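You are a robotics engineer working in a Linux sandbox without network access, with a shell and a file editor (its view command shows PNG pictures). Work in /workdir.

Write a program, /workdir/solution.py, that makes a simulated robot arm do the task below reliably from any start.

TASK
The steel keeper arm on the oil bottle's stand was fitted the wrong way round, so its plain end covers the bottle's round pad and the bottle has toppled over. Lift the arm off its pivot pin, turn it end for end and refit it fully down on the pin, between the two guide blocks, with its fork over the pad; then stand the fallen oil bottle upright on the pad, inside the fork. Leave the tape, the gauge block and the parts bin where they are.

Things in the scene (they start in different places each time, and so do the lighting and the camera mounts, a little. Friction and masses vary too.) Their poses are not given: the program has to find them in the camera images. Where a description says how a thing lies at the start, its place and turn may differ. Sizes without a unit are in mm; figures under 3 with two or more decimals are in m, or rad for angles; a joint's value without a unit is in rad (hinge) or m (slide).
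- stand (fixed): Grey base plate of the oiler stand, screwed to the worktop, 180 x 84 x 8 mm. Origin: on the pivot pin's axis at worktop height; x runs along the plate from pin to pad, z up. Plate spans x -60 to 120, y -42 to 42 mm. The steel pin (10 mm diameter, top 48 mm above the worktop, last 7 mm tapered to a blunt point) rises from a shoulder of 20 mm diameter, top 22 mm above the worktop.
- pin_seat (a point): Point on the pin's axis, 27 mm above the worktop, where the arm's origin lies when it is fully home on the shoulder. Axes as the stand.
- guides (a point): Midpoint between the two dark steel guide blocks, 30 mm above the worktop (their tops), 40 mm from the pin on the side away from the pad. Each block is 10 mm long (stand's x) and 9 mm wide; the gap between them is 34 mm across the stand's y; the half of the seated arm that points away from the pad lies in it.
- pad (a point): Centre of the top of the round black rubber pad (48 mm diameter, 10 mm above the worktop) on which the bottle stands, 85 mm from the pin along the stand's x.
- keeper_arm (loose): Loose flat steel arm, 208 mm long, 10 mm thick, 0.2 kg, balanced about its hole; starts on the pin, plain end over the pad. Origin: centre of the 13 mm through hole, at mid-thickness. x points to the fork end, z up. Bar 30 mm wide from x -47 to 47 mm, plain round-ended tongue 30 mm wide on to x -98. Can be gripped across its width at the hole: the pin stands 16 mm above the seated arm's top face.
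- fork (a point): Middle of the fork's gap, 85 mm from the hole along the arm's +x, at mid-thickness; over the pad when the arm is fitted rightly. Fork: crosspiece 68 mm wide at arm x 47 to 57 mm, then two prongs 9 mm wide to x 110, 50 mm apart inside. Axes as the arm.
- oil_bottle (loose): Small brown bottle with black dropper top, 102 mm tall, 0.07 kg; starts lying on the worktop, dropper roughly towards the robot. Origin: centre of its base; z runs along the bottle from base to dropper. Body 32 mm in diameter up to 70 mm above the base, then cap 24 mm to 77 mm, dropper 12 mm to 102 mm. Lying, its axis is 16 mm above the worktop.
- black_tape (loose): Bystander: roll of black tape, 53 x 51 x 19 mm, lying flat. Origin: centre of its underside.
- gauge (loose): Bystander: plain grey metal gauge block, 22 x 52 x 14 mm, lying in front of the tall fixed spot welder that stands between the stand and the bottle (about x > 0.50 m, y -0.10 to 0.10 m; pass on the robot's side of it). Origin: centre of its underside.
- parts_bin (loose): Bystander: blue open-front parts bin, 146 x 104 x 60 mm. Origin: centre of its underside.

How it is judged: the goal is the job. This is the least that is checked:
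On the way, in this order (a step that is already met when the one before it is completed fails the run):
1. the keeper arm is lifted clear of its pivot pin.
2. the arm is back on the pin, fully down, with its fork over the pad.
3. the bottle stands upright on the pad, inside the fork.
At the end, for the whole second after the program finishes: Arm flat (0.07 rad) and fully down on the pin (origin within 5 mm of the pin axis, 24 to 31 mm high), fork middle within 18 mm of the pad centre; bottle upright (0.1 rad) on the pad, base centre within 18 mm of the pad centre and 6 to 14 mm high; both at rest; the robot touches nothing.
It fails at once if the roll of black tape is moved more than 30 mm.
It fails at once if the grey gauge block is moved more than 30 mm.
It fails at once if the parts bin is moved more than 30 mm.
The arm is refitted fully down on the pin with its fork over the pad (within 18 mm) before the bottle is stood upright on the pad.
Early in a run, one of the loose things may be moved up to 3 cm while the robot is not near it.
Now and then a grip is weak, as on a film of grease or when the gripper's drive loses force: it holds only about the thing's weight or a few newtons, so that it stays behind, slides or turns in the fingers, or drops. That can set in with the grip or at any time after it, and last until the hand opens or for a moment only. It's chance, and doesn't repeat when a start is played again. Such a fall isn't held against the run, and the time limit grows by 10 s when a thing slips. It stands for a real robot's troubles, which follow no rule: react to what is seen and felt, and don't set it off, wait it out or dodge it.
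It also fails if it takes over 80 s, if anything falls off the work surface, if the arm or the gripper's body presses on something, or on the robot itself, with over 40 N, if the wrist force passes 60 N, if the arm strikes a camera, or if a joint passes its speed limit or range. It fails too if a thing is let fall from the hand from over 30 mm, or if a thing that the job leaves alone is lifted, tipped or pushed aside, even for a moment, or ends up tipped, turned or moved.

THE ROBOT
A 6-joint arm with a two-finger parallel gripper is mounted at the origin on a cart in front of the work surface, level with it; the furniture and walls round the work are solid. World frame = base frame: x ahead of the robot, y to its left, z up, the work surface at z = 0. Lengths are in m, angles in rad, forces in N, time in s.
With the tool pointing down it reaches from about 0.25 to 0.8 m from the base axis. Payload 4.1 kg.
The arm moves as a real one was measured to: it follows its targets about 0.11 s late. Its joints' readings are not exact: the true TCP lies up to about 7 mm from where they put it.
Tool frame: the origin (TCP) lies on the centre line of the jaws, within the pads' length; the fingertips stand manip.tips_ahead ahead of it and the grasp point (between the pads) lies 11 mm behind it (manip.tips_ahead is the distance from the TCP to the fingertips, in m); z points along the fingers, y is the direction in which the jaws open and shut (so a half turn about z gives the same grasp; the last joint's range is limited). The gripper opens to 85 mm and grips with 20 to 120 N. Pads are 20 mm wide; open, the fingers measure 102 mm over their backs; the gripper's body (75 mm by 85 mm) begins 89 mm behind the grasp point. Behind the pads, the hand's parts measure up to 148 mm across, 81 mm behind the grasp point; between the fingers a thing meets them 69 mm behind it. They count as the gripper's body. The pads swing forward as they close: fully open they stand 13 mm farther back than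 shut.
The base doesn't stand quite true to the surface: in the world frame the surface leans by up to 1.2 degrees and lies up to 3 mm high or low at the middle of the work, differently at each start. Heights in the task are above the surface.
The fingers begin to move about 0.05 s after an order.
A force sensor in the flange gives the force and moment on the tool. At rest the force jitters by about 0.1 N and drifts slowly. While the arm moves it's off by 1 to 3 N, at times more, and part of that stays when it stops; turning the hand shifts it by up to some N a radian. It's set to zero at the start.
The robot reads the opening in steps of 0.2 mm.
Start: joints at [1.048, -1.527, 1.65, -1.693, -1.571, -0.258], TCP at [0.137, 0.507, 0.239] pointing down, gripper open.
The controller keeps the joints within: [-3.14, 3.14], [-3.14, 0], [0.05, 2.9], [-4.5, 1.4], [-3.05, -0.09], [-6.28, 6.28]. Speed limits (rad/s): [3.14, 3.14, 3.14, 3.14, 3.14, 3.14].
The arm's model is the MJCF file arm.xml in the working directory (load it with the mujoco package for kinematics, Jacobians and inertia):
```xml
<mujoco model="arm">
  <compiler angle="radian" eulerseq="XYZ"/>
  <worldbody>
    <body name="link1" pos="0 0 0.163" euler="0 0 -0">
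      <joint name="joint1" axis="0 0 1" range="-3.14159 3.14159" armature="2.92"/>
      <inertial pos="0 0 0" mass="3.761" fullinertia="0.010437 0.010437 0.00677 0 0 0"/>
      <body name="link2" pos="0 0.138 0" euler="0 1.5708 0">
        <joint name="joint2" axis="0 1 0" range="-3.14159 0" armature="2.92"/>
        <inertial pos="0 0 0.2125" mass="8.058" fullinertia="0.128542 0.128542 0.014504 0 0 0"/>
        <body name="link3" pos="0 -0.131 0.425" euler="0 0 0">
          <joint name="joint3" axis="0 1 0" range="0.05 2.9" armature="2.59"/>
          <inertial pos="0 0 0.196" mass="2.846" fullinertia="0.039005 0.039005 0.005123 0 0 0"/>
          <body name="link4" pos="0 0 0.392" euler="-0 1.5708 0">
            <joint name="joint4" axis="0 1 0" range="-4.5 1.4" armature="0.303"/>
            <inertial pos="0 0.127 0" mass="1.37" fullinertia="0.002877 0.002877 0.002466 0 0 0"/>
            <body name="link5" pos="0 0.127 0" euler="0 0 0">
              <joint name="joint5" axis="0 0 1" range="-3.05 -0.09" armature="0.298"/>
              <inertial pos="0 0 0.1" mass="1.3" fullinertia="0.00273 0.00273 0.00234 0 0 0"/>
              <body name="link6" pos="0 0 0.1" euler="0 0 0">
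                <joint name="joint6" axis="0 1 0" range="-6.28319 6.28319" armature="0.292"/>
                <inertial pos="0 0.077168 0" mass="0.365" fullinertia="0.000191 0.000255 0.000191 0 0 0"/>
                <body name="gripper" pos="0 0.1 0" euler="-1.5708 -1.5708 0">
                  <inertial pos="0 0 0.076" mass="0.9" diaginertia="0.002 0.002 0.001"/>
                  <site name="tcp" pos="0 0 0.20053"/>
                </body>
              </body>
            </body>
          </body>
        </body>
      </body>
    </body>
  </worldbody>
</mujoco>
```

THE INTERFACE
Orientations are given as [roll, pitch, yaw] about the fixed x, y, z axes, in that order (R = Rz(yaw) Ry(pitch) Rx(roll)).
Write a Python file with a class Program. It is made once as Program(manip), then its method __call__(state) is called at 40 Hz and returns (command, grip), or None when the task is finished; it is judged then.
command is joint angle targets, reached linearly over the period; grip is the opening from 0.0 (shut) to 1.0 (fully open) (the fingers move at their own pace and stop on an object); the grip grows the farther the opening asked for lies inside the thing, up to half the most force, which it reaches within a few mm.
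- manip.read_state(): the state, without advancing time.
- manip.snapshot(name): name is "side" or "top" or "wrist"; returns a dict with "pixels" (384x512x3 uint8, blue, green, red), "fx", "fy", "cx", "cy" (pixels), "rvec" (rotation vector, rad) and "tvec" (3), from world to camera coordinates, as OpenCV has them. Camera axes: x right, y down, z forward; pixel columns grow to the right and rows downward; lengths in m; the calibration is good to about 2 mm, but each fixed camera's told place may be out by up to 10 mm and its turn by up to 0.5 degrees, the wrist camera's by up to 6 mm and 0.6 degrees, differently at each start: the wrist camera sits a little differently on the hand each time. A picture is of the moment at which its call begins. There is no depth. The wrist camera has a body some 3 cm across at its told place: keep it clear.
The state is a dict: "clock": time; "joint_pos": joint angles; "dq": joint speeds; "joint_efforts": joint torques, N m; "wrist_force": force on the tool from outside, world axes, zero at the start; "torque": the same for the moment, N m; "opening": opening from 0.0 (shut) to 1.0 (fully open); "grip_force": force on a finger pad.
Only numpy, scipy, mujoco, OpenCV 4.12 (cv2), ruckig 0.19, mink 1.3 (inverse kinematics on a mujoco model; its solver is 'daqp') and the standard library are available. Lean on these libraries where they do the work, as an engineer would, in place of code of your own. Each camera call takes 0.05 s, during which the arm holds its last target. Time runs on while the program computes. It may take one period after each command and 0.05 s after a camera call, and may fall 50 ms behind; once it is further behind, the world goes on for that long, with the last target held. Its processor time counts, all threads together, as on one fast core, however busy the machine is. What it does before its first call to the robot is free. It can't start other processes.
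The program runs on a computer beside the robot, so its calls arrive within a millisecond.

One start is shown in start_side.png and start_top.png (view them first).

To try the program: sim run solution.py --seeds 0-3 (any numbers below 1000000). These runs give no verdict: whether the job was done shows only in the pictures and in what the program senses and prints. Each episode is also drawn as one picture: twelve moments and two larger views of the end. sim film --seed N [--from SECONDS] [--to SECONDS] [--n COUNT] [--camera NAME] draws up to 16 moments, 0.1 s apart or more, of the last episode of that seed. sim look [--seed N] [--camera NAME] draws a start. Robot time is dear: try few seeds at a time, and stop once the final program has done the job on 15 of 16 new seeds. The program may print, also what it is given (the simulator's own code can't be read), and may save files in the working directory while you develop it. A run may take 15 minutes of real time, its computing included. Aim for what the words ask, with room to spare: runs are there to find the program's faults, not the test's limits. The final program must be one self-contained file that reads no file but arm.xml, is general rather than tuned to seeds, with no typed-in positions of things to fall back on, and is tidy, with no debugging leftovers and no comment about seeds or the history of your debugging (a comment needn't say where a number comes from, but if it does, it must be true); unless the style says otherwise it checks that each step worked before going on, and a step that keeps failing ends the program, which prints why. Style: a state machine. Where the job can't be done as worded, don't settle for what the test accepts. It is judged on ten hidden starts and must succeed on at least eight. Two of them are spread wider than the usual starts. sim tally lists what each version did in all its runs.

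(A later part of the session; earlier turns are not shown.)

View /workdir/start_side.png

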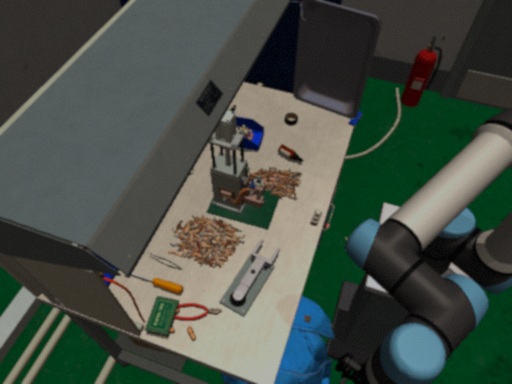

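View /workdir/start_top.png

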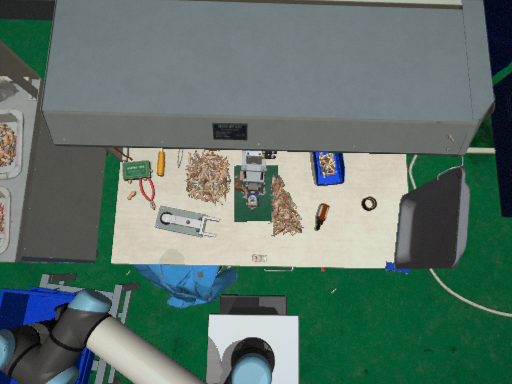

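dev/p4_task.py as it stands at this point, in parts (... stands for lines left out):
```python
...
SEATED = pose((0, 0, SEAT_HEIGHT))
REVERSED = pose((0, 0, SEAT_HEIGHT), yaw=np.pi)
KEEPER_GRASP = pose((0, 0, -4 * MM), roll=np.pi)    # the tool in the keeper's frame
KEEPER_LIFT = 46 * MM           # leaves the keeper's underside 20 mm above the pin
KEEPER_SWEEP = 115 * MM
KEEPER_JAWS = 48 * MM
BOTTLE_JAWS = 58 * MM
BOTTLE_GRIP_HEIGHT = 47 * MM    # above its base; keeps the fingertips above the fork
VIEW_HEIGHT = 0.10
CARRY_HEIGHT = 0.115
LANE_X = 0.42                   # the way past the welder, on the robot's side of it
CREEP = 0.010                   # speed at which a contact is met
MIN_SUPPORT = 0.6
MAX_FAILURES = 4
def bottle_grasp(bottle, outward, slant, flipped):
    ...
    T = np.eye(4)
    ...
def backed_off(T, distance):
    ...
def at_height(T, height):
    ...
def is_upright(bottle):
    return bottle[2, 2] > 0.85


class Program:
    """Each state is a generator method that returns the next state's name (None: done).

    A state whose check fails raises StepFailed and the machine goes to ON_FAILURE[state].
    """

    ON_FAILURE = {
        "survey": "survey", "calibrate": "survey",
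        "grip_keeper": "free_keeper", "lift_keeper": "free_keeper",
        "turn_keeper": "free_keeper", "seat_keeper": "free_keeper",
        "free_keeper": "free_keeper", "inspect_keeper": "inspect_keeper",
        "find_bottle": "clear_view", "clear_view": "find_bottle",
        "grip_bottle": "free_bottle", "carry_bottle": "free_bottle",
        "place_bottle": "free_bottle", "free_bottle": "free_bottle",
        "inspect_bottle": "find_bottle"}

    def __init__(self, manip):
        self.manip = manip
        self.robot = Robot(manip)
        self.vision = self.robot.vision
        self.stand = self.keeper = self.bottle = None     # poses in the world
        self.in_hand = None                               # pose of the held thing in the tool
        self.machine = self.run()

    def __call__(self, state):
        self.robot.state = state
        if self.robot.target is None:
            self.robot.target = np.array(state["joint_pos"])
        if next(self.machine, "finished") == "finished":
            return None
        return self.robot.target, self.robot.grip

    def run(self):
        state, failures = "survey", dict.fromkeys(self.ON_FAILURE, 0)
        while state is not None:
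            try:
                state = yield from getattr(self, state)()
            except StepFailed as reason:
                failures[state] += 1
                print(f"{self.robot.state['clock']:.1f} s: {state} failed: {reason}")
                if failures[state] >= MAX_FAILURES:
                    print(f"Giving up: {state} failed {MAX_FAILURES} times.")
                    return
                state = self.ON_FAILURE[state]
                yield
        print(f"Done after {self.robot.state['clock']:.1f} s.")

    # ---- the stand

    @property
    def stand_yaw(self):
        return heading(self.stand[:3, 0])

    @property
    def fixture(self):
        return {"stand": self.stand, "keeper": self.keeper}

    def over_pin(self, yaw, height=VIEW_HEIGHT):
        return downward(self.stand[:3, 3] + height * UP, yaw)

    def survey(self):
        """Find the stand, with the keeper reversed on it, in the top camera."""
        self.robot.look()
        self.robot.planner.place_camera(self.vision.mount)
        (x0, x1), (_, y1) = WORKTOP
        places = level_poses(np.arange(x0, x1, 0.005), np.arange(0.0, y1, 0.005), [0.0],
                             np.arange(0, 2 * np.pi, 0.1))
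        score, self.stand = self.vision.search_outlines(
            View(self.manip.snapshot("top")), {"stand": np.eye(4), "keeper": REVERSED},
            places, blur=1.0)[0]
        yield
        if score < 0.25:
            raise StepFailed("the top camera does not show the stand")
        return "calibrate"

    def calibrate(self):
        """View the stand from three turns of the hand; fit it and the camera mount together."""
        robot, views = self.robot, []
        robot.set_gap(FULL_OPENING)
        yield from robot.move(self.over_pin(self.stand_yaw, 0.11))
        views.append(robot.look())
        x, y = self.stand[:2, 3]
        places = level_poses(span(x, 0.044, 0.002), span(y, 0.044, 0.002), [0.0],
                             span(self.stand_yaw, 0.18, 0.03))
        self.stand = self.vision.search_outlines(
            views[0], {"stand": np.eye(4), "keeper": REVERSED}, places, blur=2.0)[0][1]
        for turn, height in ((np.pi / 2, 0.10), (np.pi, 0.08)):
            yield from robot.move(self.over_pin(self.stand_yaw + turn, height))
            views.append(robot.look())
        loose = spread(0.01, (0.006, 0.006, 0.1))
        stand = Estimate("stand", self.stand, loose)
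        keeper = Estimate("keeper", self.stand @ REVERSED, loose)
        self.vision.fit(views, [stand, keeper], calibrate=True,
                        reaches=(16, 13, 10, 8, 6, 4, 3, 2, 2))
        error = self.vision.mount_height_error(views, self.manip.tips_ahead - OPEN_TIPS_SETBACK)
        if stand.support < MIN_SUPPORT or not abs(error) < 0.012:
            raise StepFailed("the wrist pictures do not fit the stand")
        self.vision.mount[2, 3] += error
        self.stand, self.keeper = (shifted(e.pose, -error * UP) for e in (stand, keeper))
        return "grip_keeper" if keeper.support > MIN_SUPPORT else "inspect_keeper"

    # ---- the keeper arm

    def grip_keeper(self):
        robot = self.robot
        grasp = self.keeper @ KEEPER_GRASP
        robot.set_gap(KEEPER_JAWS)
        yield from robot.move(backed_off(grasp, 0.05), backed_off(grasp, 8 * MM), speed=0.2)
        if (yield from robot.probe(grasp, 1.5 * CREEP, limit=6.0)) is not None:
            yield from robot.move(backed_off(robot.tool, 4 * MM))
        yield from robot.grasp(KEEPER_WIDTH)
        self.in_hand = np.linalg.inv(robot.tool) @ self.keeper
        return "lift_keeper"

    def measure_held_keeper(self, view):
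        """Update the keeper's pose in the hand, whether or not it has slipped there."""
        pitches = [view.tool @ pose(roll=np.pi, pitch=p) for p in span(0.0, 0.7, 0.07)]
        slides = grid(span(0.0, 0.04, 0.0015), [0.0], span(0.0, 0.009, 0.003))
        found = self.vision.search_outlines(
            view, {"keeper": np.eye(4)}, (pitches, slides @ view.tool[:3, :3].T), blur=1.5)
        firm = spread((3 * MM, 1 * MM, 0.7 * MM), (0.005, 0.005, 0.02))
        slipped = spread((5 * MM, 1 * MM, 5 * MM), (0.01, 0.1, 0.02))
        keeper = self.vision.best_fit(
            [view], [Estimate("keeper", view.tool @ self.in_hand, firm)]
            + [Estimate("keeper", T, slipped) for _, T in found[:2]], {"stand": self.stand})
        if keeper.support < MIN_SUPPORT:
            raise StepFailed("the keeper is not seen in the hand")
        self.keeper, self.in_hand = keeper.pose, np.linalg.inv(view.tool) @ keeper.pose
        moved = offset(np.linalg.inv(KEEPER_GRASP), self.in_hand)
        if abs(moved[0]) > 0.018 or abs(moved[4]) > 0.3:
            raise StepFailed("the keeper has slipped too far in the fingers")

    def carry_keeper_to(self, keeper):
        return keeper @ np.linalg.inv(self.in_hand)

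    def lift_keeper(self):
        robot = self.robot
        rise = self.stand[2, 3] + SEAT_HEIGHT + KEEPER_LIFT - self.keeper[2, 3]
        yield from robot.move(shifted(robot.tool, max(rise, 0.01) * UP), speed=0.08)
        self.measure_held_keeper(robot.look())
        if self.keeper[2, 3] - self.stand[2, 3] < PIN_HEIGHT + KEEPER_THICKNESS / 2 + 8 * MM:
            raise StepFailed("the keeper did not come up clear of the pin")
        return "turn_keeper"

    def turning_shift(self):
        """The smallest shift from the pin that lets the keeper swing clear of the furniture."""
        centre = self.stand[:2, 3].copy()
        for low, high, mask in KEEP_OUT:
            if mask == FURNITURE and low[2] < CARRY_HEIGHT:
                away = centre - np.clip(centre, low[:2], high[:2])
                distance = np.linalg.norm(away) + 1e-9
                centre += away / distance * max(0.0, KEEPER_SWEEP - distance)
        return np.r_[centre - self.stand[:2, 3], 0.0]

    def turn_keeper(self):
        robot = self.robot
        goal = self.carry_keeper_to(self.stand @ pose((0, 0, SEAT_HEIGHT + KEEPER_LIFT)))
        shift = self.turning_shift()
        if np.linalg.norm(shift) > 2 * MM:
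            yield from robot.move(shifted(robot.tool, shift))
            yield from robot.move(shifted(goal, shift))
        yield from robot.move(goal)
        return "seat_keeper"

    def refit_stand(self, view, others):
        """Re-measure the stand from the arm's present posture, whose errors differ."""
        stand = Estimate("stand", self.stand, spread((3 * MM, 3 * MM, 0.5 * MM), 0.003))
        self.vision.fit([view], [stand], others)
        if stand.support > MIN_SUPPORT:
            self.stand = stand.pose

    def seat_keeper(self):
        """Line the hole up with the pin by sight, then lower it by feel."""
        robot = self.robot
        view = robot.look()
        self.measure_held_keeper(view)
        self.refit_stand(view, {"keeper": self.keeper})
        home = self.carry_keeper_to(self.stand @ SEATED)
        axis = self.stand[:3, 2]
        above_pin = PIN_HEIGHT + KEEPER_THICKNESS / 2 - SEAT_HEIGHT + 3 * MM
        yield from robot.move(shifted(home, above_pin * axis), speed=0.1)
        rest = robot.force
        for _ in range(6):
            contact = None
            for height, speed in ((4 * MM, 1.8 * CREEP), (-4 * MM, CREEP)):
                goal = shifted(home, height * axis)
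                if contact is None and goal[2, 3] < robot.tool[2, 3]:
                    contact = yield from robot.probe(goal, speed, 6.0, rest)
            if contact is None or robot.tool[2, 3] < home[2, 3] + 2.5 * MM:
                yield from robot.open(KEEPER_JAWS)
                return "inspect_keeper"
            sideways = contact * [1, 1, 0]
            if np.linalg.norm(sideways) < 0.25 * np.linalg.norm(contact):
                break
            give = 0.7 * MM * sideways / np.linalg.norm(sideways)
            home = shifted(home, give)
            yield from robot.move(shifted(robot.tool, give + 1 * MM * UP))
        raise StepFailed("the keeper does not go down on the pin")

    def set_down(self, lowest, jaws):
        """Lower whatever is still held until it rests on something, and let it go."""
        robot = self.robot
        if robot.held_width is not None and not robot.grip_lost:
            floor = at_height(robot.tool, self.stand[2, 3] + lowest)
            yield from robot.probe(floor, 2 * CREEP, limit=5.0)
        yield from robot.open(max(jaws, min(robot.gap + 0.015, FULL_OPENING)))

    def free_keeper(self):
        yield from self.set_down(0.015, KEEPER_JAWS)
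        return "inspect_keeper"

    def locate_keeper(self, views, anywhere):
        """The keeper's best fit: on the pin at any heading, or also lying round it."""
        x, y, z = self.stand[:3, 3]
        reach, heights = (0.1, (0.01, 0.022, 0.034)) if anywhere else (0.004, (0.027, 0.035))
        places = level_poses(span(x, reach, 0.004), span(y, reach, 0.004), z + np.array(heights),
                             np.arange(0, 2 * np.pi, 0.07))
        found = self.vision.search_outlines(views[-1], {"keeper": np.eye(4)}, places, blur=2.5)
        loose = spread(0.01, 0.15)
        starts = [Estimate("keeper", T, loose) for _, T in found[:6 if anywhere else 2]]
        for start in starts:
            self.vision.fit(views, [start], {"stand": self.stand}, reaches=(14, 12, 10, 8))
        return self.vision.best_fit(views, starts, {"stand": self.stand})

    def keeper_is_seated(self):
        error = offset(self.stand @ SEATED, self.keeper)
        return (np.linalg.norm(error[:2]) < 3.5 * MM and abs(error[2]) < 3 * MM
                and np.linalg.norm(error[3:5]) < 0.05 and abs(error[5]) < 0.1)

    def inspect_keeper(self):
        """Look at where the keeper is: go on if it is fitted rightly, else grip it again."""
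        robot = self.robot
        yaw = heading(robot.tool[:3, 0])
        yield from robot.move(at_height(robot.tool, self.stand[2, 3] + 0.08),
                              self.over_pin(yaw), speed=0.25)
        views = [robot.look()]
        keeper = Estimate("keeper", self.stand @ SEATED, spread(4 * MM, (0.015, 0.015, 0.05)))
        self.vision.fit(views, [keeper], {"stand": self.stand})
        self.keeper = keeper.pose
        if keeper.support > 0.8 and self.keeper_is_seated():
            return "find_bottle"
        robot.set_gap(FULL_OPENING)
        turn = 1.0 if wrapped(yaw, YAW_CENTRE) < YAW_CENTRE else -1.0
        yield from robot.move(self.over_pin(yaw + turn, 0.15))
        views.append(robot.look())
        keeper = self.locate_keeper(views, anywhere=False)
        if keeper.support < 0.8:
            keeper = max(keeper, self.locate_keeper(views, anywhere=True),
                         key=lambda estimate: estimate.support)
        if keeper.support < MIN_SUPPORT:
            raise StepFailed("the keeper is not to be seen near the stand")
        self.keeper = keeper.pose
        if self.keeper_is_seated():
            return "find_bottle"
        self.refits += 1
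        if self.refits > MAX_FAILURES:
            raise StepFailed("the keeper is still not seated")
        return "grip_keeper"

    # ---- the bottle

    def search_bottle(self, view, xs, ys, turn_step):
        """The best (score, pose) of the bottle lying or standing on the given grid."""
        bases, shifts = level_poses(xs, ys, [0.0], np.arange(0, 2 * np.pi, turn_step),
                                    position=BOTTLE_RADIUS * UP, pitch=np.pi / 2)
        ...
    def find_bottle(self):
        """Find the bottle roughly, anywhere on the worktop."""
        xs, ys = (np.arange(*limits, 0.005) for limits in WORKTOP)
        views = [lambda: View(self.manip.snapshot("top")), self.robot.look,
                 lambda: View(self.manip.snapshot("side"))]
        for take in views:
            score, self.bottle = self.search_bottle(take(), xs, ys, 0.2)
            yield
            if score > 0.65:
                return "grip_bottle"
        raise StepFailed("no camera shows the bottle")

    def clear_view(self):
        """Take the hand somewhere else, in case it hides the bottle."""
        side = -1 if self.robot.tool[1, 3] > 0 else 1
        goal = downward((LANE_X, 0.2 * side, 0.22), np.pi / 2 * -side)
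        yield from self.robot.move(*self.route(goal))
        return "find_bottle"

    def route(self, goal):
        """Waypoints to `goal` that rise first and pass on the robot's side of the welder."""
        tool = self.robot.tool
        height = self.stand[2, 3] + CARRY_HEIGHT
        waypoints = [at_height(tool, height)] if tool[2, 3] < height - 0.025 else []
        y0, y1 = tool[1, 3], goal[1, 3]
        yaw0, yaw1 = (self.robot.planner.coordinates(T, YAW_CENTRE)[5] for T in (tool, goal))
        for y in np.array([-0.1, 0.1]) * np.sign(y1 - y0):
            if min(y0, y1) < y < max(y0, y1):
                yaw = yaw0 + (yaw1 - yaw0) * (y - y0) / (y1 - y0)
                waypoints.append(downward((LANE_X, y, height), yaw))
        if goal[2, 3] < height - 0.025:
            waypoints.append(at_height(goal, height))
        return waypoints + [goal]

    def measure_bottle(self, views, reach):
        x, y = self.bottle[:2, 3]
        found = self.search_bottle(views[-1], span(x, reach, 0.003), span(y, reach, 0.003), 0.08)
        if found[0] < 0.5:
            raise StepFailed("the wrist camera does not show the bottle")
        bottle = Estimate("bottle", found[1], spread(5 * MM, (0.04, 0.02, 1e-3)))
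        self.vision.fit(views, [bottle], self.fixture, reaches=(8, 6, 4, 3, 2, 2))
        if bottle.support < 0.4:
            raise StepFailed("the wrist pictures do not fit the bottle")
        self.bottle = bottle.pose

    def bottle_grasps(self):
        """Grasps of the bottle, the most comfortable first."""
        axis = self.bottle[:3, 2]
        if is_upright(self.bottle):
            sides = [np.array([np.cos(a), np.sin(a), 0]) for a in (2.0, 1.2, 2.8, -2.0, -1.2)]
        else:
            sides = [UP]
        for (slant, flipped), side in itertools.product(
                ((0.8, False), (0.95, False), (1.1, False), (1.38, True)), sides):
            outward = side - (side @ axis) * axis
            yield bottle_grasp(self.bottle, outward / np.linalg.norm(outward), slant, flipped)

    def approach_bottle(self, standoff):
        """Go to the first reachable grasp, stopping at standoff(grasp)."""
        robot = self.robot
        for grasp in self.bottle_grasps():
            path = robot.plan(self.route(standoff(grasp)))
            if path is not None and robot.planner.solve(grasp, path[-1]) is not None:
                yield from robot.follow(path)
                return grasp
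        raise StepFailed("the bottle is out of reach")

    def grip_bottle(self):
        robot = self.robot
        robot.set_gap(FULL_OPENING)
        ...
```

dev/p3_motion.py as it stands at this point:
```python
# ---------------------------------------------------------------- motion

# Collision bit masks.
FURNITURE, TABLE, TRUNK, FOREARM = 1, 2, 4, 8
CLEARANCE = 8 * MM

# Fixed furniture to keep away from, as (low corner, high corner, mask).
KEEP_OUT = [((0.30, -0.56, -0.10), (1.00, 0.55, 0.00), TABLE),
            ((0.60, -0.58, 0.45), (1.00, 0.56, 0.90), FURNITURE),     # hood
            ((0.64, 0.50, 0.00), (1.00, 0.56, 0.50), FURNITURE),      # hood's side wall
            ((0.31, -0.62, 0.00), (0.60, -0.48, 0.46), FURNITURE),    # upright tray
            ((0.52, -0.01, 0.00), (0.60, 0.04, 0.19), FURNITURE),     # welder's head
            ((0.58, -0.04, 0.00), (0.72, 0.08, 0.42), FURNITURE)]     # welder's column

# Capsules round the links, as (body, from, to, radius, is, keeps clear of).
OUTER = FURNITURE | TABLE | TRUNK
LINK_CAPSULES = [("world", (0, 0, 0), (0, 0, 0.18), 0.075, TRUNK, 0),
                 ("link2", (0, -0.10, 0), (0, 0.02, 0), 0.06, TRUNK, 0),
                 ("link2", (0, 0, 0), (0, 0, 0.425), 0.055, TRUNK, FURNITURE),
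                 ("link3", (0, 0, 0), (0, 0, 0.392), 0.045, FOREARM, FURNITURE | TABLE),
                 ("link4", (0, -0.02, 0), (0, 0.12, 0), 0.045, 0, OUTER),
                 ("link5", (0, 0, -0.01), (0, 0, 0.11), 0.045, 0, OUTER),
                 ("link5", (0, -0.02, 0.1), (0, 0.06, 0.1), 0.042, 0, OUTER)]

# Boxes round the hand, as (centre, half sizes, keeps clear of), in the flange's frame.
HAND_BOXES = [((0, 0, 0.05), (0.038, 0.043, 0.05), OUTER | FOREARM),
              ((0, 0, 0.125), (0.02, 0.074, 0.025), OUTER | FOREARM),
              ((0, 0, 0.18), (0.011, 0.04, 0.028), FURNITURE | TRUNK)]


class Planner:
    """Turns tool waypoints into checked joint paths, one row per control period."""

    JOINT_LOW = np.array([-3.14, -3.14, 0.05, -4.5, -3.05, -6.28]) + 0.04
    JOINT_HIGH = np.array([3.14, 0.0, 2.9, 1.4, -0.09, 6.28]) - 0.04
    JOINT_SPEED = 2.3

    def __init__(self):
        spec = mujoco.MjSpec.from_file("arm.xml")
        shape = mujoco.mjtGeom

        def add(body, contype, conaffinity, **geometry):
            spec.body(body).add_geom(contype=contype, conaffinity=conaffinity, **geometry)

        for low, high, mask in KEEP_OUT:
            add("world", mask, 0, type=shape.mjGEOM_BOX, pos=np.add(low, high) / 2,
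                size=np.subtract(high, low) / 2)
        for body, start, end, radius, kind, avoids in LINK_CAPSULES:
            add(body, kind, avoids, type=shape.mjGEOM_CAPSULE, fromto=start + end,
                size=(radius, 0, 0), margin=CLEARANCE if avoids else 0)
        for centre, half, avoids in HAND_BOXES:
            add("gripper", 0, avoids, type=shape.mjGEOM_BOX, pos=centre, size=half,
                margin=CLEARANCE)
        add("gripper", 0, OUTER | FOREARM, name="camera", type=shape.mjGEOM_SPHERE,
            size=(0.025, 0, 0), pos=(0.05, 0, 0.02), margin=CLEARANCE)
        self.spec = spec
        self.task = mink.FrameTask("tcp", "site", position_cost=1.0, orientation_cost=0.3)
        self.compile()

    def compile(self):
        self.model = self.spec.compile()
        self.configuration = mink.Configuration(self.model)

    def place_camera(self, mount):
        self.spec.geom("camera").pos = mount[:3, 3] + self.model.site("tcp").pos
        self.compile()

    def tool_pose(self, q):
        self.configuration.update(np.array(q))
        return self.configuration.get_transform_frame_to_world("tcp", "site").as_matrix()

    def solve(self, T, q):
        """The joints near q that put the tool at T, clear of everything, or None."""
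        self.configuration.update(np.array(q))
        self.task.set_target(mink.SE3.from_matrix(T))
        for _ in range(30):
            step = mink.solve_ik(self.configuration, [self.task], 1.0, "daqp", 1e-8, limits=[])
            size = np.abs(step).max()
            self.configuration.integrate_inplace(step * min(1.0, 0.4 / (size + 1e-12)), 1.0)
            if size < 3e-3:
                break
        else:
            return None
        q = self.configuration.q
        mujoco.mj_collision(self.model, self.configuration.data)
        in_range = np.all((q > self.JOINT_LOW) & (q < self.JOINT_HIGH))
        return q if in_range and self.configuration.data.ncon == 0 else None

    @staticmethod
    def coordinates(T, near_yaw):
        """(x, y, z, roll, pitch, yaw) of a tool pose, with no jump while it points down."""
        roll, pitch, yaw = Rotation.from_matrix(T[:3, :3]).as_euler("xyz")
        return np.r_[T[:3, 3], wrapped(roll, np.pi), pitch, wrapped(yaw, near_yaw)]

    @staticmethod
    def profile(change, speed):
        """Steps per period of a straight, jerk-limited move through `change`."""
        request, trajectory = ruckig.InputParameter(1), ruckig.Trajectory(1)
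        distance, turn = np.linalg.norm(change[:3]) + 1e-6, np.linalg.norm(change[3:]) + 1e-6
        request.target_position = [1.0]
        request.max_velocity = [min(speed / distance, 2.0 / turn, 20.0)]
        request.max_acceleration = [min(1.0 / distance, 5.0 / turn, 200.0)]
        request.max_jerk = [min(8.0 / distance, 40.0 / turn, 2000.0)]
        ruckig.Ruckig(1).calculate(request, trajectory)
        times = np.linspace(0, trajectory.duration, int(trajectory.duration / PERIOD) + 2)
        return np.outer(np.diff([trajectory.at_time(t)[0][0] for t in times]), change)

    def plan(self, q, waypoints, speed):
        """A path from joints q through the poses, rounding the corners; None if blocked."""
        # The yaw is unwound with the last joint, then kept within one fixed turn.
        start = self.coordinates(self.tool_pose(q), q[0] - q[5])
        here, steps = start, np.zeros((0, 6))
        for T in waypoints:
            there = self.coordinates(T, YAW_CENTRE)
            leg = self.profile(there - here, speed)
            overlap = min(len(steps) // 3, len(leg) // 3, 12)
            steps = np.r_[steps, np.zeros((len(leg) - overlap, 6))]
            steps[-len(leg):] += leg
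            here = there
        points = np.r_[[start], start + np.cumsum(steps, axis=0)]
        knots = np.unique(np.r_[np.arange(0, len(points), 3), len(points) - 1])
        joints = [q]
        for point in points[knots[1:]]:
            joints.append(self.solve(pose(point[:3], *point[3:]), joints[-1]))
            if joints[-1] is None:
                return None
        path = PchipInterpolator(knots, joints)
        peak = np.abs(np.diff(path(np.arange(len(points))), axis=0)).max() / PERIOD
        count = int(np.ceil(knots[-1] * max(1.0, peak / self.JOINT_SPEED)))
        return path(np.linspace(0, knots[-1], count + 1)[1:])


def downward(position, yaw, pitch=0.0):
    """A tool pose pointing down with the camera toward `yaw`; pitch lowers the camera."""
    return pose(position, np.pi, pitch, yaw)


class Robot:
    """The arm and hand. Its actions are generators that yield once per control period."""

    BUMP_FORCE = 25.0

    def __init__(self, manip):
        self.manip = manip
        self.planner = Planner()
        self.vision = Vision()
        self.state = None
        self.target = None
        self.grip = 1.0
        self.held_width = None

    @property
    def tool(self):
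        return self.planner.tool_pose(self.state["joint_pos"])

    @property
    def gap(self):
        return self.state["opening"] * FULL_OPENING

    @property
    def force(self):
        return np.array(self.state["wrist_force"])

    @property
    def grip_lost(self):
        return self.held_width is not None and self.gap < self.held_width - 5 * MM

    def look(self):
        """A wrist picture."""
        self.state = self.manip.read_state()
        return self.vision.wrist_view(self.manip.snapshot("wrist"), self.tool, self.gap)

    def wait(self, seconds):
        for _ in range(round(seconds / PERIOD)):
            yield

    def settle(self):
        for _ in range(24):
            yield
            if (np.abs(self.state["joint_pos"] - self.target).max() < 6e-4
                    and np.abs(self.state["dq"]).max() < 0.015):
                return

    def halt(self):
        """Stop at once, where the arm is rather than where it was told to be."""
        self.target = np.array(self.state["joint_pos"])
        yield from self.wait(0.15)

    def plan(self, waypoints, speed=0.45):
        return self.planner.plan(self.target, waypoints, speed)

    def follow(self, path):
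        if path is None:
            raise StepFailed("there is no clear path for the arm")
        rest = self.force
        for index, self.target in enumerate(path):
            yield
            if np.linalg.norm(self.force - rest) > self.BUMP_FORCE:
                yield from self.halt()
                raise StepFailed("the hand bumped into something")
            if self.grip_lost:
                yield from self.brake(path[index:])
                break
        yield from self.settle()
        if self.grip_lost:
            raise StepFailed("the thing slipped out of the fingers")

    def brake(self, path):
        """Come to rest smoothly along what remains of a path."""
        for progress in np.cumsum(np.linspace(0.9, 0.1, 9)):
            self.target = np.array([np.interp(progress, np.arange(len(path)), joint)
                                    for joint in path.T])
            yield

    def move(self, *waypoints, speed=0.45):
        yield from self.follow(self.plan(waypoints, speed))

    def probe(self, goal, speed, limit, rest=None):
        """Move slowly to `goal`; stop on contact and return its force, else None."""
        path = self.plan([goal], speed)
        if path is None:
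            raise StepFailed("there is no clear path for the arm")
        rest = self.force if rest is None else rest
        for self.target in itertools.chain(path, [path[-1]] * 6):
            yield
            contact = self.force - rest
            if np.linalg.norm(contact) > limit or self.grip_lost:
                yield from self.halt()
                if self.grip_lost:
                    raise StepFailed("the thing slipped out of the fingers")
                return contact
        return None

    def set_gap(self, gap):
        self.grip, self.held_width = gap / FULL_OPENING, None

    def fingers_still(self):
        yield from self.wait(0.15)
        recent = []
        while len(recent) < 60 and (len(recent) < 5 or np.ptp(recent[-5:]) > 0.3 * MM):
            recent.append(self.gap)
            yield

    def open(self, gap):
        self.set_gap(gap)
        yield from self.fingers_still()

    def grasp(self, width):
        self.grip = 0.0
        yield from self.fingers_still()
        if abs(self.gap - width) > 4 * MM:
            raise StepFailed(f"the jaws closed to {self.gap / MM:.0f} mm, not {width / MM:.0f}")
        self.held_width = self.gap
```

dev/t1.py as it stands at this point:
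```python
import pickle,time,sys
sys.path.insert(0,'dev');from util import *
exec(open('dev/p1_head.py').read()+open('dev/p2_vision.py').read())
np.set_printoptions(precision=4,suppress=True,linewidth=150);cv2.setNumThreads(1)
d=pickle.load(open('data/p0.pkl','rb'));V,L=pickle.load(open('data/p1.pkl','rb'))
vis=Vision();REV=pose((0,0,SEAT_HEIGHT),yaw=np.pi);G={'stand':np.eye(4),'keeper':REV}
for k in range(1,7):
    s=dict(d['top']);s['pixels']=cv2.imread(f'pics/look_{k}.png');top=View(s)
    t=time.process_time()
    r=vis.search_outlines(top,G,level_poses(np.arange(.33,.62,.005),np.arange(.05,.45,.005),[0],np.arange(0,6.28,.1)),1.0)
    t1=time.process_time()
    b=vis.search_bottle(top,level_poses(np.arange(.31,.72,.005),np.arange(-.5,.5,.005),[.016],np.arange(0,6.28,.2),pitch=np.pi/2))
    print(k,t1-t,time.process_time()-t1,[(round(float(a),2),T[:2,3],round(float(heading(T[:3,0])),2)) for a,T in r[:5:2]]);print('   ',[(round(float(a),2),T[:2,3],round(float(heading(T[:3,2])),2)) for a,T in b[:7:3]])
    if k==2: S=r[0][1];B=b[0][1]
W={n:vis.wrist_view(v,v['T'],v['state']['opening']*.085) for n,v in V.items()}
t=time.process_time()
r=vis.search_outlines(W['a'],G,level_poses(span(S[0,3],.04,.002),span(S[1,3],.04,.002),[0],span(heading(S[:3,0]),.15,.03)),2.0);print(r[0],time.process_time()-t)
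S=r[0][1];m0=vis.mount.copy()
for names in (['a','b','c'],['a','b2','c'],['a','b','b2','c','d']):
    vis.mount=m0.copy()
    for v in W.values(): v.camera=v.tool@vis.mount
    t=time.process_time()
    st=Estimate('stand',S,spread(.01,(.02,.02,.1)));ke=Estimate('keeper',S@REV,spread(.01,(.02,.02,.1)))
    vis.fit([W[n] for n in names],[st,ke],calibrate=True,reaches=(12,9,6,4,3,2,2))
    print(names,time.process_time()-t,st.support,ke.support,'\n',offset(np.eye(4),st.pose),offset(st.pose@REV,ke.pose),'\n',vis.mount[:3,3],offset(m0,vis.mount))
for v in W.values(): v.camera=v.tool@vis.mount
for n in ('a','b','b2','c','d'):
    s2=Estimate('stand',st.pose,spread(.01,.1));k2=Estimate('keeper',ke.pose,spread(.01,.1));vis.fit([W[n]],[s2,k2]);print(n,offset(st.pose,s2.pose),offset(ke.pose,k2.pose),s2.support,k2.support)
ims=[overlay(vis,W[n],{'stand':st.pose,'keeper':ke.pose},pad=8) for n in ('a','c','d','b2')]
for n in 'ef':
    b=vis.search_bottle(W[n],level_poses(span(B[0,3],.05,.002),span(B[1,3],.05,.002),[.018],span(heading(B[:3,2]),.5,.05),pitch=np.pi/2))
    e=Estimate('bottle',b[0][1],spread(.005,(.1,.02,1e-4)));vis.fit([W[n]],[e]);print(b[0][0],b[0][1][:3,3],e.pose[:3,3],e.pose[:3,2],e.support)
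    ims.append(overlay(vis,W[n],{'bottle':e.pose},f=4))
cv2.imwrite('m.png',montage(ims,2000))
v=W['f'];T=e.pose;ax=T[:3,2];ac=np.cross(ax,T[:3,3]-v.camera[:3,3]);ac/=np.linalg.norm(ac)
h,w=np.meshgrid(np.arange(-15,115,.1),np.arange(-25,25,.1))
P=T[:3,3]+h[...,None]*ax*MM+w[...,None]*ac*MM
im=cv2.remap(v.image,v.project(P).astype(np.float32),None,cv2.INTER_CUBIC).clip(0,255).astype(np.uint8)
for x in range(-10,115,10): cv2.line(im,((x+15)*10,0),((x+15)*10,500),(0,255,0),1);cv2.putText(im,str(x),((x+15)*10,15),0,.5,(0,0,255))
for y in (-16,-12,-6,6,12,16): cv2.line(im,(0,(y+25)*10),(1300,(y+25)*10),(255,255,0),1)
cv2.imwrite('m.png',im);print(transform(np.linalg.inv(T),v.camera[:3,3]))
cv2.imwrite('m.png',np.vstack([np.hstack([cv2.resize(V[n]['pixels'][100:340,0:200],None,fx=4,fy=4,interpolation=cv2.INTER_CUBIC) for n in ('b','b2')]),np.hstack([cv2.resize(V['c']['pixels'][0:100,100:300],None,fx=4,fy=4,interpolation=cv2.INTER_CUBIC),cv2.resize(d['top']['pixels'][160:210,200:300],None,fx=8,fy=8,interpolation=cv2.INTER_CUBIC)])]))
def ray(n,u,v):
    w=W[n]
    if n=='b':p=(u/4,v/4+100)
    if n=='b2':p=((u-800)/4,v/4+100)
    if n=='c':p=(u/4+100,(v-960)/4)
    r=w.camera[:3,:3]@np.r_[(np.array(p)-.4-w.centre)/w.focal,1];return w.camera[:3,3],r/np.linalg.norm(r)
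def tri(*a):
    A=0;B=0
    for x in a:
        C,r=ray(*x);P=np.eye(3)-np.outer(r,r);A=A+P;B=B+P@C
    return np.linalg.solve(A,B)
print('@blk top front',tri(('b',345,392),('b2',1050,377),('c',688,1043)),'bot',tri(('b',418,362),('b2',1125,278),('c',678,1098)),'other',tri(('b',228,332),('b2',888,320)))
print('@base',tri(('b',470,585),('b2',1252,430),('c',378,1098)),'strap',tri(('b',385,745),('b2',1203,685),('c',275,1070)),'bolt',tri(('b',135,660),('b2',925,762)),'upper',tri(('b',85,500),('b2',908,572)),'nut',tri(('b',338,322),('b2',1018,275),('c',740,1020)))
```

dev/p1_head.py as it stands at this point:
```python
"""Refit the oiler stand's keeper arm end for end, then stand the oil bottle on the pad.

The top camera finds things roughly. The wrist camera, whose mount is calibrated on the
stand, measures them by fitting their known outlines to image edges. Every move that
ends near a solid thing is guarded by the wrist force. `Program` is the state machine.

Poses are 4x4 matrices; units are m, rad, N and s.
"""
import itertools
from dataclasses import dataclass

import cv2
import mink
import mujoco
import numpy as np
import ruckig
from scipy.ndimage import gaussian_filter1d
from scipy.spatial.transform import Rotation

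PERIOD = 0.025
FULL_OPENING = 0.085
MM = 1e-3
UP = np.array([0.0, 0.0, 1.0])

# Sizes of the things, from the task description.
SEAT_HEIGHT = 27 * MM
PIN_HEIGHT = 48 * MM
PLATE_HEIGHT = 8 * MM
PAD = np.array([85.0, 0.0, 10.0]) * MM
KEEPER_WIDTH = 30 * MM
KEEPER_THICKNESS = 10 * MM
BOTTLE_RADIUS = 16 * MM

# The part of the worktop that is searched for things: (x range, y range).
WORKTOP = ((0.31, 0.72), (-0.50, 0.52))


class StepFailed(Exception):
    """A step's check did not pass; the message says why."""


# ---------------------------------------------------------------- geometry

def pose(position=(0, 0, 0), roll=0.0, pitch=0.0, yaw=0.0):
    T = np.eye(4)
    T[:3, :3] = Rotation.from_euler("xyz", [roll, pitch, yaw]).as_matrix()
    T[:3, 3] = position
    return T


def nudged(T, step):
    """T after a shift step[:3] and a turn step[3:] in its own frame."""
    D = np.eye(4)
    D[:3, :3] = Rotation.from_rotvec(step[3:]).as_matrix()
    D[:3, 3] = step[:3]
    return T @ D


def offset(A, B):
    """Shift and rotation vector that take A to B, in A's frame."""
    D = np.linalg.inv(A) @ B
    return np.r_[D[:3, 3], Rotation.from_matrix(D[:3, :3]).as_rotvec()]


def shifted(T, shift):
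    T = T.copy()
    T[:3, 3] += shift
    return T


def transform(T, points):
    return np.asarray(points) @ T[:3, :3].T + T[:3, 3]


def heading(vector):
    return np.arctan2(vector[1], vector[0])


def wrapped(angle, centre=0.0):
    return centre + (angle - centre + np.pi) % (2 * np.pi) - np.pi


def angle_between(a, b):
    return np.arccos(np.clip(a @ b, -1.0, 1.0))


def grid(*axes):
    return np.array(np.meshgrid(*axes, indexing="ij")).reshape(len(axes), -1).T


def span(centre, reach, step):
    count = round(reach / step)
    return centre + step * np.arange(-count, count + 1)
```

```bash
cd /workdir; python - <<'E'
s=open('dev/p4_task.py').read()
a=s.index('    def inspect_keeper'); b=s.index('    # ---- the bottle')
s=s[:a]+'''    def inspect_keeper(self):
        robot = self.robot
        yield from robot.move(at_height(robot.tool, self.stand[2, 3] + 0.08),
                              self.over_pin(heading(robot.tool[:3, 0])), speed=0.25)
        keeper = Estimate("keeper", self.stand @ SEATED, spread(4 * MM, (0.015, 0.015, 0.05)))
        self.vision.fit([robot.look()], [keeper], {"stand": self.stand})
        self.keeper = keeper.pose
        if keeper.support < 0.75 or not self.keeper_is_seated():
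            raise StepFailed("the keeper is not seen seated with its fork over the pad")
        return "find_bottle"

    def find_keeper(self):
        """Measure the keeper from two sides, wherever it has come to rest."""
        robot = self.robot
        views = [robot.look()]
        robot.set_gap(FULL_OPENING)
        yaw = wrapped(heading(robot.tool[:3, 0]), YAW_CENTRE)
        yield from robot.move(self.over_pin(yaw + (1.0 if yaw < np.pi else -1.0), 0.14))
        views.append(robot.look())
        keeper = self.locate_keeper(views, anywhere=False)
        if keeper.support < 0.8:
            keeper = max(keeper, self.locate_keeper(views, anywhere=True),
                         key=lambda estimate: estimate.support)
        if keeper.support < MIN_SUPPORT:
            raise StepFailed("the keeper is not to be seen near the stand")
        self.keeper = keeper.pose
        return "find_bottle" if self.keeper_is_seated() else "grip_keeper"

'''+s[b:]
s=s.replace('''"inspect_keeper": "inspect_keeper",''','''"inspect_keeper": "find_keeper",
        "find_keeper": "find_keeper",''').replace('else "inspect_keeper"\n','else "find_keeper"\n')
s=s.replace('''"carry_bottle": "free_bottle",
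        "place_bottle": "free_bottle",''','''"lift_bottle": "free_bottle",
        "carry_bottle": "feel_bottle", "place_bottle": "feel_bottle",
        "feel_bottle": "free_bottle",''')
s=s.replace('''        if robot.held_width is not None and not robot.grip_lost:
            floor''','''        robot.held_width = None
        yield from robot.fingers_still()
        if robot.holds_something:
            floor''')
s=s.replace('''    def route(self, goal):''','''    def route(self, goal, height=CARRY_HEIGHT):''').replace('''        height = self.stand[2, 3] + CARRY_HEIGHT
''','')
s=s[:s.index('    def measure_bottle')]+'''    def measure_bottle(self, views, reach):
        """Fit the bottle near its last known place, on the worktop or propped up higher."""
        x, y = self.bottle[:2, 3]
        score, found = self.search_bottle(
            views[-1], span(x, reach, 0.003), span(y, reach, 0.003), 0.08)
        if score < 0.45:
            raise StepFailed("the wrist camera does not show the bottle")
        sight = views[-1].camera[:3, 3] - found[:3, 3]
        turns = (0.03, 0.03, 1e-3) if is_upright(found) else (0.1, 0.02, 1e-3)
        starts = [Estimate("bottle", found, spread(5 * MM, turns))]
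        if np.linalg.norm(found[:2, 3] - self.stand[:2, 3]) < 0.2:
            starts += [Estimate("bottle", shifted(found, sight * rise / sight[2]),
                                spread(8 * MM, (0.2, 0.2, 1e-3))) for rise in (0.01, 0.02, 0.032)]
        bottle = self.vision.best_fit(views, starts, self.fixture)
        if bottle.support < 0.4:
            raise StepFailed("the wrist pictures do not fit the bottle")
        self.bottle = bottle.pose

    def bottle_grasps(self):
        """Grasps of the bottle, the most comfortable first."""
        axis = self.bottle[:3, 2]
        if is_upright(self.bottle):
            sides = [np.array([np.cos(a), np.sin(a), 0]) for a in (2.0, 1.2, 2.8, -2.0, -1.2)]
        else:
            sides = [UP]
        for (slant, flipped), side in itertools.product(
                ((0.8, False), (0.95, False), (1.1, False), (1.38, True)), sides):
            outward = side - (side @ axis) * axis
            yield bottle_grasp(self.bottle, outward / np.linalg.norm(outward), slant, flipped)

    def reachable_grasp(self, standoffs, route):
        """The first reachable grasp, and a path to one of the standoffs (tool frame) from it."""
        planner = self.robot.planner
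        for grasp, standoff in itertools.product(self.bottle_grasps(), standoffs):
            path = self.robot.plan(route(grasp @ pose(standoff)))
            if path is not None and planner.solve(grasp, path[-1]) is not None:
                return grasp, path
        raise StepFailed("the bottle is out of reach")

    def bottle_is_placed(self):
        error = self.bottle[:3, 3] - transform(self.stand, PAD)
        return (np.linalg.norm(error[:2]) < 11 * MM and abs(error[2]) < 6 * MM
                and angle_between(self.bottle[:3, 2], self.stand[:3, 2]) < 0.1)

    def grip_bottle(self):
        """Measure the bottle from two places side by side, then grip it."""
        robot = self.robot
        robot.set_gap(FULL_OPENING)
        _, path = self.reachable_grasp([(0, -0.08, -0.11), (0, 0.08, -0.11), (0, 0, -0.11)],
                                       self.route)
        yield from robot.follow(path)
        views = [robot.look()]
        self.measure_bottle(views, 0.07)
        _, path = self.reachable_grasp([(0, 0, -0.06)], lambda goal: [goal])
        yield from robot.follow(path)
        views.append(robot.look())
        self.measure_bottle(views, 0.02)
        if self.bottle_is_placed():
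            return None
        robot.set_gap(BOTTLE_JAWS)
        grasp, path = self.reachable_grasp([(0, 0, -9 * MM)],
                                           lambda goal: [backed_off(goal, 0.04), goal])
        yield from robot.follow(path)
        if (yield from robot.probe(grasp, 1.5 * CREEP, limit=5.0)) is not None:
            yield from robot.move(shifted(robot.tool, 5 * MM * UP))
        yield from robot.grasp(2 * BOTTLE_RADIUS)
        # The jaws have squared the bottle up and centred it between them.
        seen = np.linalg.inv(robot.tool) @ self.bottle
        self.in_hand = pose(seen[:3, 3] * [1, 0, 1], pitch=np.arctan2(seen[0, 2], seen[2, 2]))
        return "lift_bottle"

    def measure_held_bottle(self, view):
        """Update the bottle's pose in the hand, whether or not it has slipped there."""
        swings = [view.tool @ pose(pitch=p) @ pose((0, 0, -BOTTLE_GRIP_HEIGHT))
                  for p in np.arange(0, 2 * np.pi, 0.1)]
        found = []
        for swing in swings:
            slides = grid(span(0.0, 0.012, 0.003), [0.0], np.arange(-0.048, 0.03, 0.003))
            found += self.vision.search_bottle(view, ([swing], slides @ swing[:3, :3].T))
        found.sort(key=lambda entry: -entry[0])
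        firm = spread((1.5 * MM, 1 * MM, 2 * MM), (0.02, 0.03, 1e-3))
        slipped = spread((4 * MM, 1 * MM, 5 * MM), (0.02, 0.2, 1e-3))
        bottle = self.vision.best_fit(
            [view], [Estimate("bottle", view.tool @ self.in_hand, firm)]
            + [Estimate("bottle", T, slipped) for _, T in found[:4]], {})
        if bottle.support < 0.4:
            raise StepFailed("the bottle is not seen in the hand")
        self.bottle, self.in_hand = bottle.pose, np.linalg.inv(view.tool) @ bottle.pose

    def lift_bottle(self):
        robot = self.robot
        yield from robot.move(shifted(robot.tool, 0.06 * UP), speed=0.15)
        self.measure_held_bottle(robot.look())
        return "carry_bottle"

    @property
    def standing_pitch(self):
        """The tool pitch at which the held bottle is upright."""
        return np.arctan2(-self.in_hand[0, 2], -self.in_hand[2, 2])

    def standing_pose(self, yaw):
        """The tool pose that stands the held bottle on the pad."""
        T = downward((0, 0, 0), yaw, self.standing_pitch)
        return shifted(T, transform(self.stand, PAD) - transform(T, self.in_hand[:3, 3]))

    def carry_bottle(self):
        """Bring the bottle upright over the pad, with the wrist out to the stand's left."""
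        robot = self.robot
        if abs(self.standing_pitch) > 1.5:
            raise StepFailed("the bottle has turned too far in the fingers")
        height = self.stand[2, 3] + np.linalg.norm(self.in_hand[:3, 3]) + PIN_HEIGHT + 0.02
        for bearing in (1.9, 1.5, 2.3, 1.1, 2.7):
            home = self.standing_pose(bearing + (np.pi if self.standing_pitch < -0.2 else 0))
            path = robot.plan(self.route(at_height(home, height), height), speed=0.35)
            if path is not None and robot.planner.solve(home, path[-1]) is not None:
                yield from robot.follow(path)
                return "place_bottle"
        raise StepFailed("the hand cannot stand the bottle up as it holds it")

    def place_bottle(self):
        """Line the bottle up with the pad by sight, then lower it by feel."""
        robot = self.robot
        yaw, pitch = heading(robot.tool[:3, 0]), self.standing_pitch
        view = robot.look()
        self.measure_held_bottle(view)
        if abs(self.standing_pitch - pitch) > 0.3:
            raise StepFailed("the bottle has turned in the fingers")
        self.refit_stand(view, {"keeper": self.keeper, "bottle": self.bottle})
        home = self.standing_pose(yaw)
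        yield from robot.move(shifted(home, 28 * MM * UP), speed=0.15)
        rest = robot.force
        contact = yield from robot.probe(shifted(home, 6 * MM * UP), 2 * CREEP, 4.0, rest)
        if contact is None:
            yield from robot.probe(shifted(home, -7 * MM * UP), CREEP, 3.0, rest)
        if robot.tool[2, 3] > home[2, 3] + 12 * MM:
            yield from robot.move(shifted(robot.tool, 0.02 * UP))
            raise StepFailed("the bottle met something above the pad")
        yield from robot.open(BOTTLE_JAWS)
        return "inspect_bottle"

    def feel_bottle(self):
        """After a slip: carry on if the bottle is still somewhere between the fingers."""
        robot = self.robot
        yield from robot.fingers_still()
        if not robot.holds_something:
            return "free_bottle"
        robot.held_width = robot.gap
        self.measure_held_bottle(robot.look())
        if abs(self.standing_pitch) > 1.5:
            raise StepFailed("the bottle cannot be stood up from this grip")
        return "carry_bottle"

    def free_bottle(self):
        robot = self.robot
        yield from self.set_down(0.015, BOTTLE_JAWS)
        away = backed_off(robot.tool, 0.03)
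        yield from robot.move(away, at_height(away, max(away[2, 3], CARRY_HEIGHT)))
        return "find_bottle"

    def inspect_bottle(self):
        robot = self.robot
        robot.set_gap(FULL_OPENING)
        yield from robot.move(shifted(backed_off(robot.tool, 0.06), 0.01 * UP), speed=0.15)
        yield from robot.wait(0.3)
        x, y, z = transform(self.stand, PAD)
        view = robot.look()
        score, found = self.vision.search_bottle(
            view, level_poses(span(x, 0.012, 0.002), span(y, 0.012, 0.002), [z], [0.0]))[0]
        bottle = Estimate("bottle", found, spread((5 * MM, 5 * MM, 1 * MM), (0.02, 0.02, 1e-3)))
        self.vision.fit([view], [bottle], self.fixture)
        self.bottle = bottle.pose
        if score < 0.4 or bottle.support < 0.5 or not self.bottle_is_placed():
            raise StepFailed("the bottle is not seen standing on the pad")
        return None
'''
open('dev/p4_task.py','w').write(s)
s=open('dev/p3_motion.py').read()
s=s.replace('''    def look(self):''','''    @property
    def holds_something(self):
        return self.grip == 0.0 and self.gap > 4 * MM

    def look(self):''').replace("CLEARANCE = 8 * MM\n","CLEARANCE = 8 * MM\nYAW_CENTRE = 2.3        # tool yaws are taken within half a turn of this\n")
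open('dev/p3_motion.py','w').write(s)
s=open('dev/p1_head.py').read()
s=s.replace("from scipy.ndimage","from scipy.interpolate import PchipInterpolator\nfrom scipy.ndimage").replace("MM = 1e-3\n","MM = 1e-3\nOPEN_TIPS_SETBACK = 13 * MM\n")
open('dev/p1_head.py','w').write(s)
E
cat dev/p1_head.py dev/p2_vision.py dev/p3_motion.py dev/p4_task.py > solution.py
```

```bash
cd /workdir; python - <<'E'
s=open('solution.py').read()
s=s.replace("YAW_CENTRE = 2.3        # tool yaws are taken within half a turn of this\n","""
# Tool yaws are taken within half a turn of a centre, so the last joint never winds up.
KEEPER_YAW_CENTRE = 2.9
BOTTLE_YAW_CENTRE = 1.2
""")
s=s.replace("self.coordinates(T, YAW_CENTRE)","self.coordinates(T, self.yaw_centre)")
s=s.replace("        self.spec = spec\n","        self.spec = spec\n        self.yaw_centre = KEEPER_YAW_CENTRE\n")
s=s.replace("        # The yaw is unwound with the last joint, then kept within one fixed turn.\n","")
s=s.replace("wrapped(heading(robot.tool[:3, 0]), YAW_CENTRE)","wrapped(heading(robot.tool[:3, 0]), KEEPER_YAW_CENTRE)")
s=s.replace("(self.robot.planner.coordinates(T, YAW_CENTRE)[5] for T in (tool, goal))","(wrapped(heading(T[:3, 0]), BOTTLE_YAW_CENTRE) for T in (tool, goal))")
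s=s.replace('''anywhere on the worktop."""
''','''anywhere on the worktop."""
        self.robot.planner.yaw_centre = BOTTLE_YAW_CENTRE
''')
open('solution.py','w').write(s)
E
rm dev/p[1-4]_*.py
cat > dev/tail.py <<'E'

# ======== dev wrapper
import pickle,time,os,copy,traceback
np.set_printoptions(precision=4,suppress=True,linewidth=170)
_P=Program
class Program(_P):
    def __init__(s,manip):
        super().__init__(manip); s.log=[]; s.fits=[]; s.cur=None; s.tag='%d_%d'%(time.time()*10%1e7,os.getpid()); print('tag',s.tag)
        for n in s.ON_FAILURE: s.wrap(n)
        f=s.vision.fit
        def fit(views,ests,others=None,**k):
            pri=[e.pose for e in ests]; f(views,ests,others,**k)
            s.fits.append(dict(t=s.robot.state['clock'],state=s.cur,views=[s.small(v) for v in views],ests=copy.deepcopy(ests),others=others,pri=pri))
            if 'reaches' not in k or s.cur!='find_keeper':
              for e,p in zip(ests,pri):
                o=offset(p,e.pose); print('     fit %s sup %.2f d=%s mm %s'%(e.name,e.support,(o[:3]*1e3).round(1),o[3:].round(3)))
        s.vision.fit=fit
        s.cache={}
        g=s.vision.mount_height_error
        def mh(*a):
            r=g(*a);print('     height err',round(r*1e3,1),'mount',s.vision.mount[:3,3]);return r
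        s.vision.mount_height_error=mh
        pr=s.robot.probe
        def probe(goal,*a,**k):
            r=yield from pr(goal,*a,**k)
            if r is not None: print('     contact',r.round(1),'short of goal %.1f'%((s.robot.tool[2,3]-goal[2,3])*1e3))
            return r
        s.robot.probe=probe
    def small(s,v):
        if id(v) not in s.cache: s.cache[id(v)]=(v,v.image.astype(np.uint8))
        d=dict(v.__dict__);d['image']=s.cache[id(v)][1];return d
    def wrap(s,n):
        f=getattr(s,n)
        def g():
            s.cur=n;s.t0=s.robot.state['clock'];s.n=getattr(s,'n',{});s.n[n]=s.n.get(n,0)+1
            print('%.1f %s gap %.1f gf %.0f'%(s.t0,n,s.robot.gap*1e3,s.robot.state['grip_force']),*([] if n not in('grip_keeper','lift_bottle') else [(s.stand if n=='grip_keeper' else s.bottle)[:3,[3,0,2]].T.ravel().round(3)]))
            if TOUCH and n=='grip_keeper' and s.n[n]==1:
                r=s.robot;T=s.keeper@pose((-.024,0,.005+.008),roll=np.pi);r.grip=0
                yield from r.move(backed_off(T,.04));yield from r.fingers_still();yield from r.move(backed_off(T,.008))
                yield from r.probe(backed_off(T,-.008),.008,3);print('   TOUCH true-est mm %.1f'%((r.tool[2,3]-T[2,3])*1e3))
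                yield from r.move(backed_off(T,.045));yield from r.open(.048)
            return (yield from f())
        setattr(s,n,g)
    def __call__(s,st):
        try: r=super().__call__(st)
        except Exception: traceback.print_exc(); print(traceback.format_exc()); r=None
        if r is not None:
            r=INJECT(s,st,r); s.log.append((s.cur,st,r[0].copy(),r[1]))
        if r is None or (st['clock']>77 and not hasattr(s,'saved')):
            s.saved=1
            F=[dict(f,ests=[e.__dict__ for e in f['ests']]) for f in s.fits]
            pickle.dump((s.log,F),open('/workdir/data/r_%s.pkl'%s.tag,'wb'))
            if r is None and s.bottle is not None: print('final bottle',offset(s.stand@pose(PAD),s.bottle)[:3]*1e3,s.bottle[:3,2],'keeper',offset(s.stand@SEATED,s.keeper))
        return r
TOUCH=False
INJECT=lambda s,st,r:r
E
cat > dev/reach.py <<'E'
exec(open('solution.py').read())
import time
np.set_printoptions(precision=2,suppress=True)
class M: tips_ahead=.008
P=Program(M());R=P.robot;P.vision.mount=pose((.072,-.004,-.179));R.planner.place_camera(P.vision.mount)
def setq(q): R.target=np.array(q);R.state={'joint_pos':np.array(q)}
q0=[1.048,-1.527,1.65,-1.693,-1.571,-.258]
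def go(*w):
    p=R.plan(w)
    if p is None: return False
    setq(p[-1]);return len(p)/40
for x,y,h in grid([.39,.45,.51],[.13,.2,.3],[.7,1.57,2.4]):
    P.stand=pose((x,y,0),yaw=h);setq(q0);R.planner.yaw_centre=KEEPER_YAW_CENTRE
    r=[go(P.over_pin(h,.11)),go(P.over_pin(h+np.pi/2)),go(P.over_pin(h+np.pi,.08)),go(P.stand@REVERSED@KEEPER_GRASP),go(P.over_pin(h+np.pi,.069)),go(P.over_pin(h,.069)),go(P.over_pin(h,.02)),go(P.over_pin(h))]
    if not all(r): print('keeper',x,y,h,r,P.turning_shift())
R.planner.yaw_centre=BOTTLE_YAW_CENTRE;P.stand=pose((.45,.2,0),yaw=1.57);setq(q0);go(P.over_pin(1.57));qs=R.target
for x,y in grid([.42,.47,.56,.68],[-.33,-.2,0,.3]):
  out=[]
  if x>.5 and y==0: continue
  for h in (0,1,2,2.5,3.14,3.8,4.3,5.3):
    setq(qs);P.bottle=pose((x,y,.016),pitch=np.pi/2,yaw=h);t=time.process_time()
    try:
        g,p=P.reachable_grasp([(0, -0.08, -0.11), (0, 0.08, -0.11), (0, 0, -0.11)],P.route);setq(p[-1])
        g,p=P.reachable_grasp([(0,0,-.06)],lambda g:[g]);setq(p[-1]);assert go(g);P.in_hand=np.linalg.inv(g)@P.bottle
        if not go(shifted(g,.06*UP)): raise StepFailed('lift')
        n=[];R.follow=lambda p:(n.append(len(p)),iter(()))[1]
        list(P.carry_bottle());out.append('%.2f/%.1fs/%.1f'%(P.standing_pitch,n[0]/40,time.process_time()-t))
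    except StepFailed as e: out.append('--%s--'%str(e)[-10:])
  print(x,y,out)
E
OMP_NUM_THREADS=1 python dev/reach.py
```

```text
keeper 0.51 0.13 1.57 [1.8, 1.325, 1.325, False, 0.375, 2.1, 0.6, 0.725] [-0.01  0.03  0.  ]
keeper 0.51 0.13 2.4 [1.8, 1.325, False, False, False, 1.325, 0.6, 0.725] [-0.01  0.03  0.  ]
0.42 -0.33 ['--t holds it--', '0.95/3.9s/0.1', '0.80/3.2s/0.0', '0.95/3.1s/0.1', '0.80/3.0s/0.0', '--t of reach--', '--t of reach--', '--t of reach--']
0.42 -0.2 ['--t holds it--', '--t holds it--', '0.80/3.3s/0.0', '1.10/3.0s/0.1', '0.95/2.9s/0.1', '0.80/2.8s/0.0', '1.10/2.8s/0.1', '1.10/2.8s/0.2']
0.42 0.0 ['--t of reach--', '--t of reach--', '0.80/2.9s/0.0', '0.80/2.7s/0.0', '--t holds it--', '0.80/2.1s/0.0', '0.80/2.1s/0.0', '--t of reach--']
0.42 0.3 ['--t holds it--', '0.95/2.6s/0.0', '0.95/2.9s/0.1', '0.80/2.6s/0.0', '0.80/2.1s/0.0', '0.95/1.9s/0.0', '0.80/1.8s/0.0', '1.10/1.7s/0.1']
0.47 -0.33 ['--t of reach--', '0.95/3.9s/0.1', '0.80/3.2s/0.0', '0.80/3.2s/0.0', '0.80/3.0s/0.0', '--t holds it--', '--t of reach--', '--t of reach--']
0.47 -0.2 ['--t of reach--', '--t of reach--', '0.80/3.3s/0.1', '0.95/3.0s/0.0', '0.95/2.9s/0.0', '0.80/2.8s/0.0', '1.10/2.9s/0.1', '1.10/2.9s/0.2']
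0.47 0.0 ['--t of reach--', '--t of reach--', '0.80/2.9s/0.0', '0.80/2.7s/0.0', '1.10/2.4s/0.1', '0.80/2.1s/0.0', '0.80/2.1s/0.0', '--t of reach--']
0.47 0.3 ['--t of reach--', '--t holds it--', '0.95/2.8s/0.1', '0.80/2.4s/0.0', '0.80/2.1s/0.0', '0.80/2.0s/0.0', '0.80/1.8s/0.0', '--t holds it--']
0.56 -0.33 ['--t of reach--', '--t of reach--', '0.80/3.2s/0.0', '0.80/3.1s/0.0', '0.80/3.1s/0.0', '--t holds it--', '--t of reach--', '--t of reach--']
0.56 -0.2 ['--t of reach--', '--t of reach--', '1.10/3.2s/0.1', '0.80/3.7s/0.0', '0.80/2.9s/0.0', '0.80/2.8s/0.0', '1.10/3.0s/0.1', '--t of reach--']
0.56 0.3 ['--t of reach--', '--t of reach--', '0.80/2.8s/0.1', '0.80/2.4s/0.0', '0.80/2.1s/0.0', '0.80/2.0s/0.0', '0.80/1.8s/0.0', '--t of reach--']
0.68 -0.33 ['--t of reach--', '--t of reach--', '--t holds it--', '0.80/3.3s/0.0', '0.80/3.2s/0.0', '--t of reach--', '--t of reach--', '--t of reach--']
0.68 -0.2 ['--t of reach--', '--t of reach--', '--t of reach--', '1.10/3.3s/0.1', '0.80/3.0s/0.0', '0.80/3.1s/0.0', '--t of reach--', '--t of reach--']
0.68 0.3 ['--t of reach--', '--t of reach--', '--t of reach--', '0.80/2.6s/0.1', '0.80/2.1s/0.0', '0.80/2.0s/0.0', '--t of reach--', '--t of reach--']
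```

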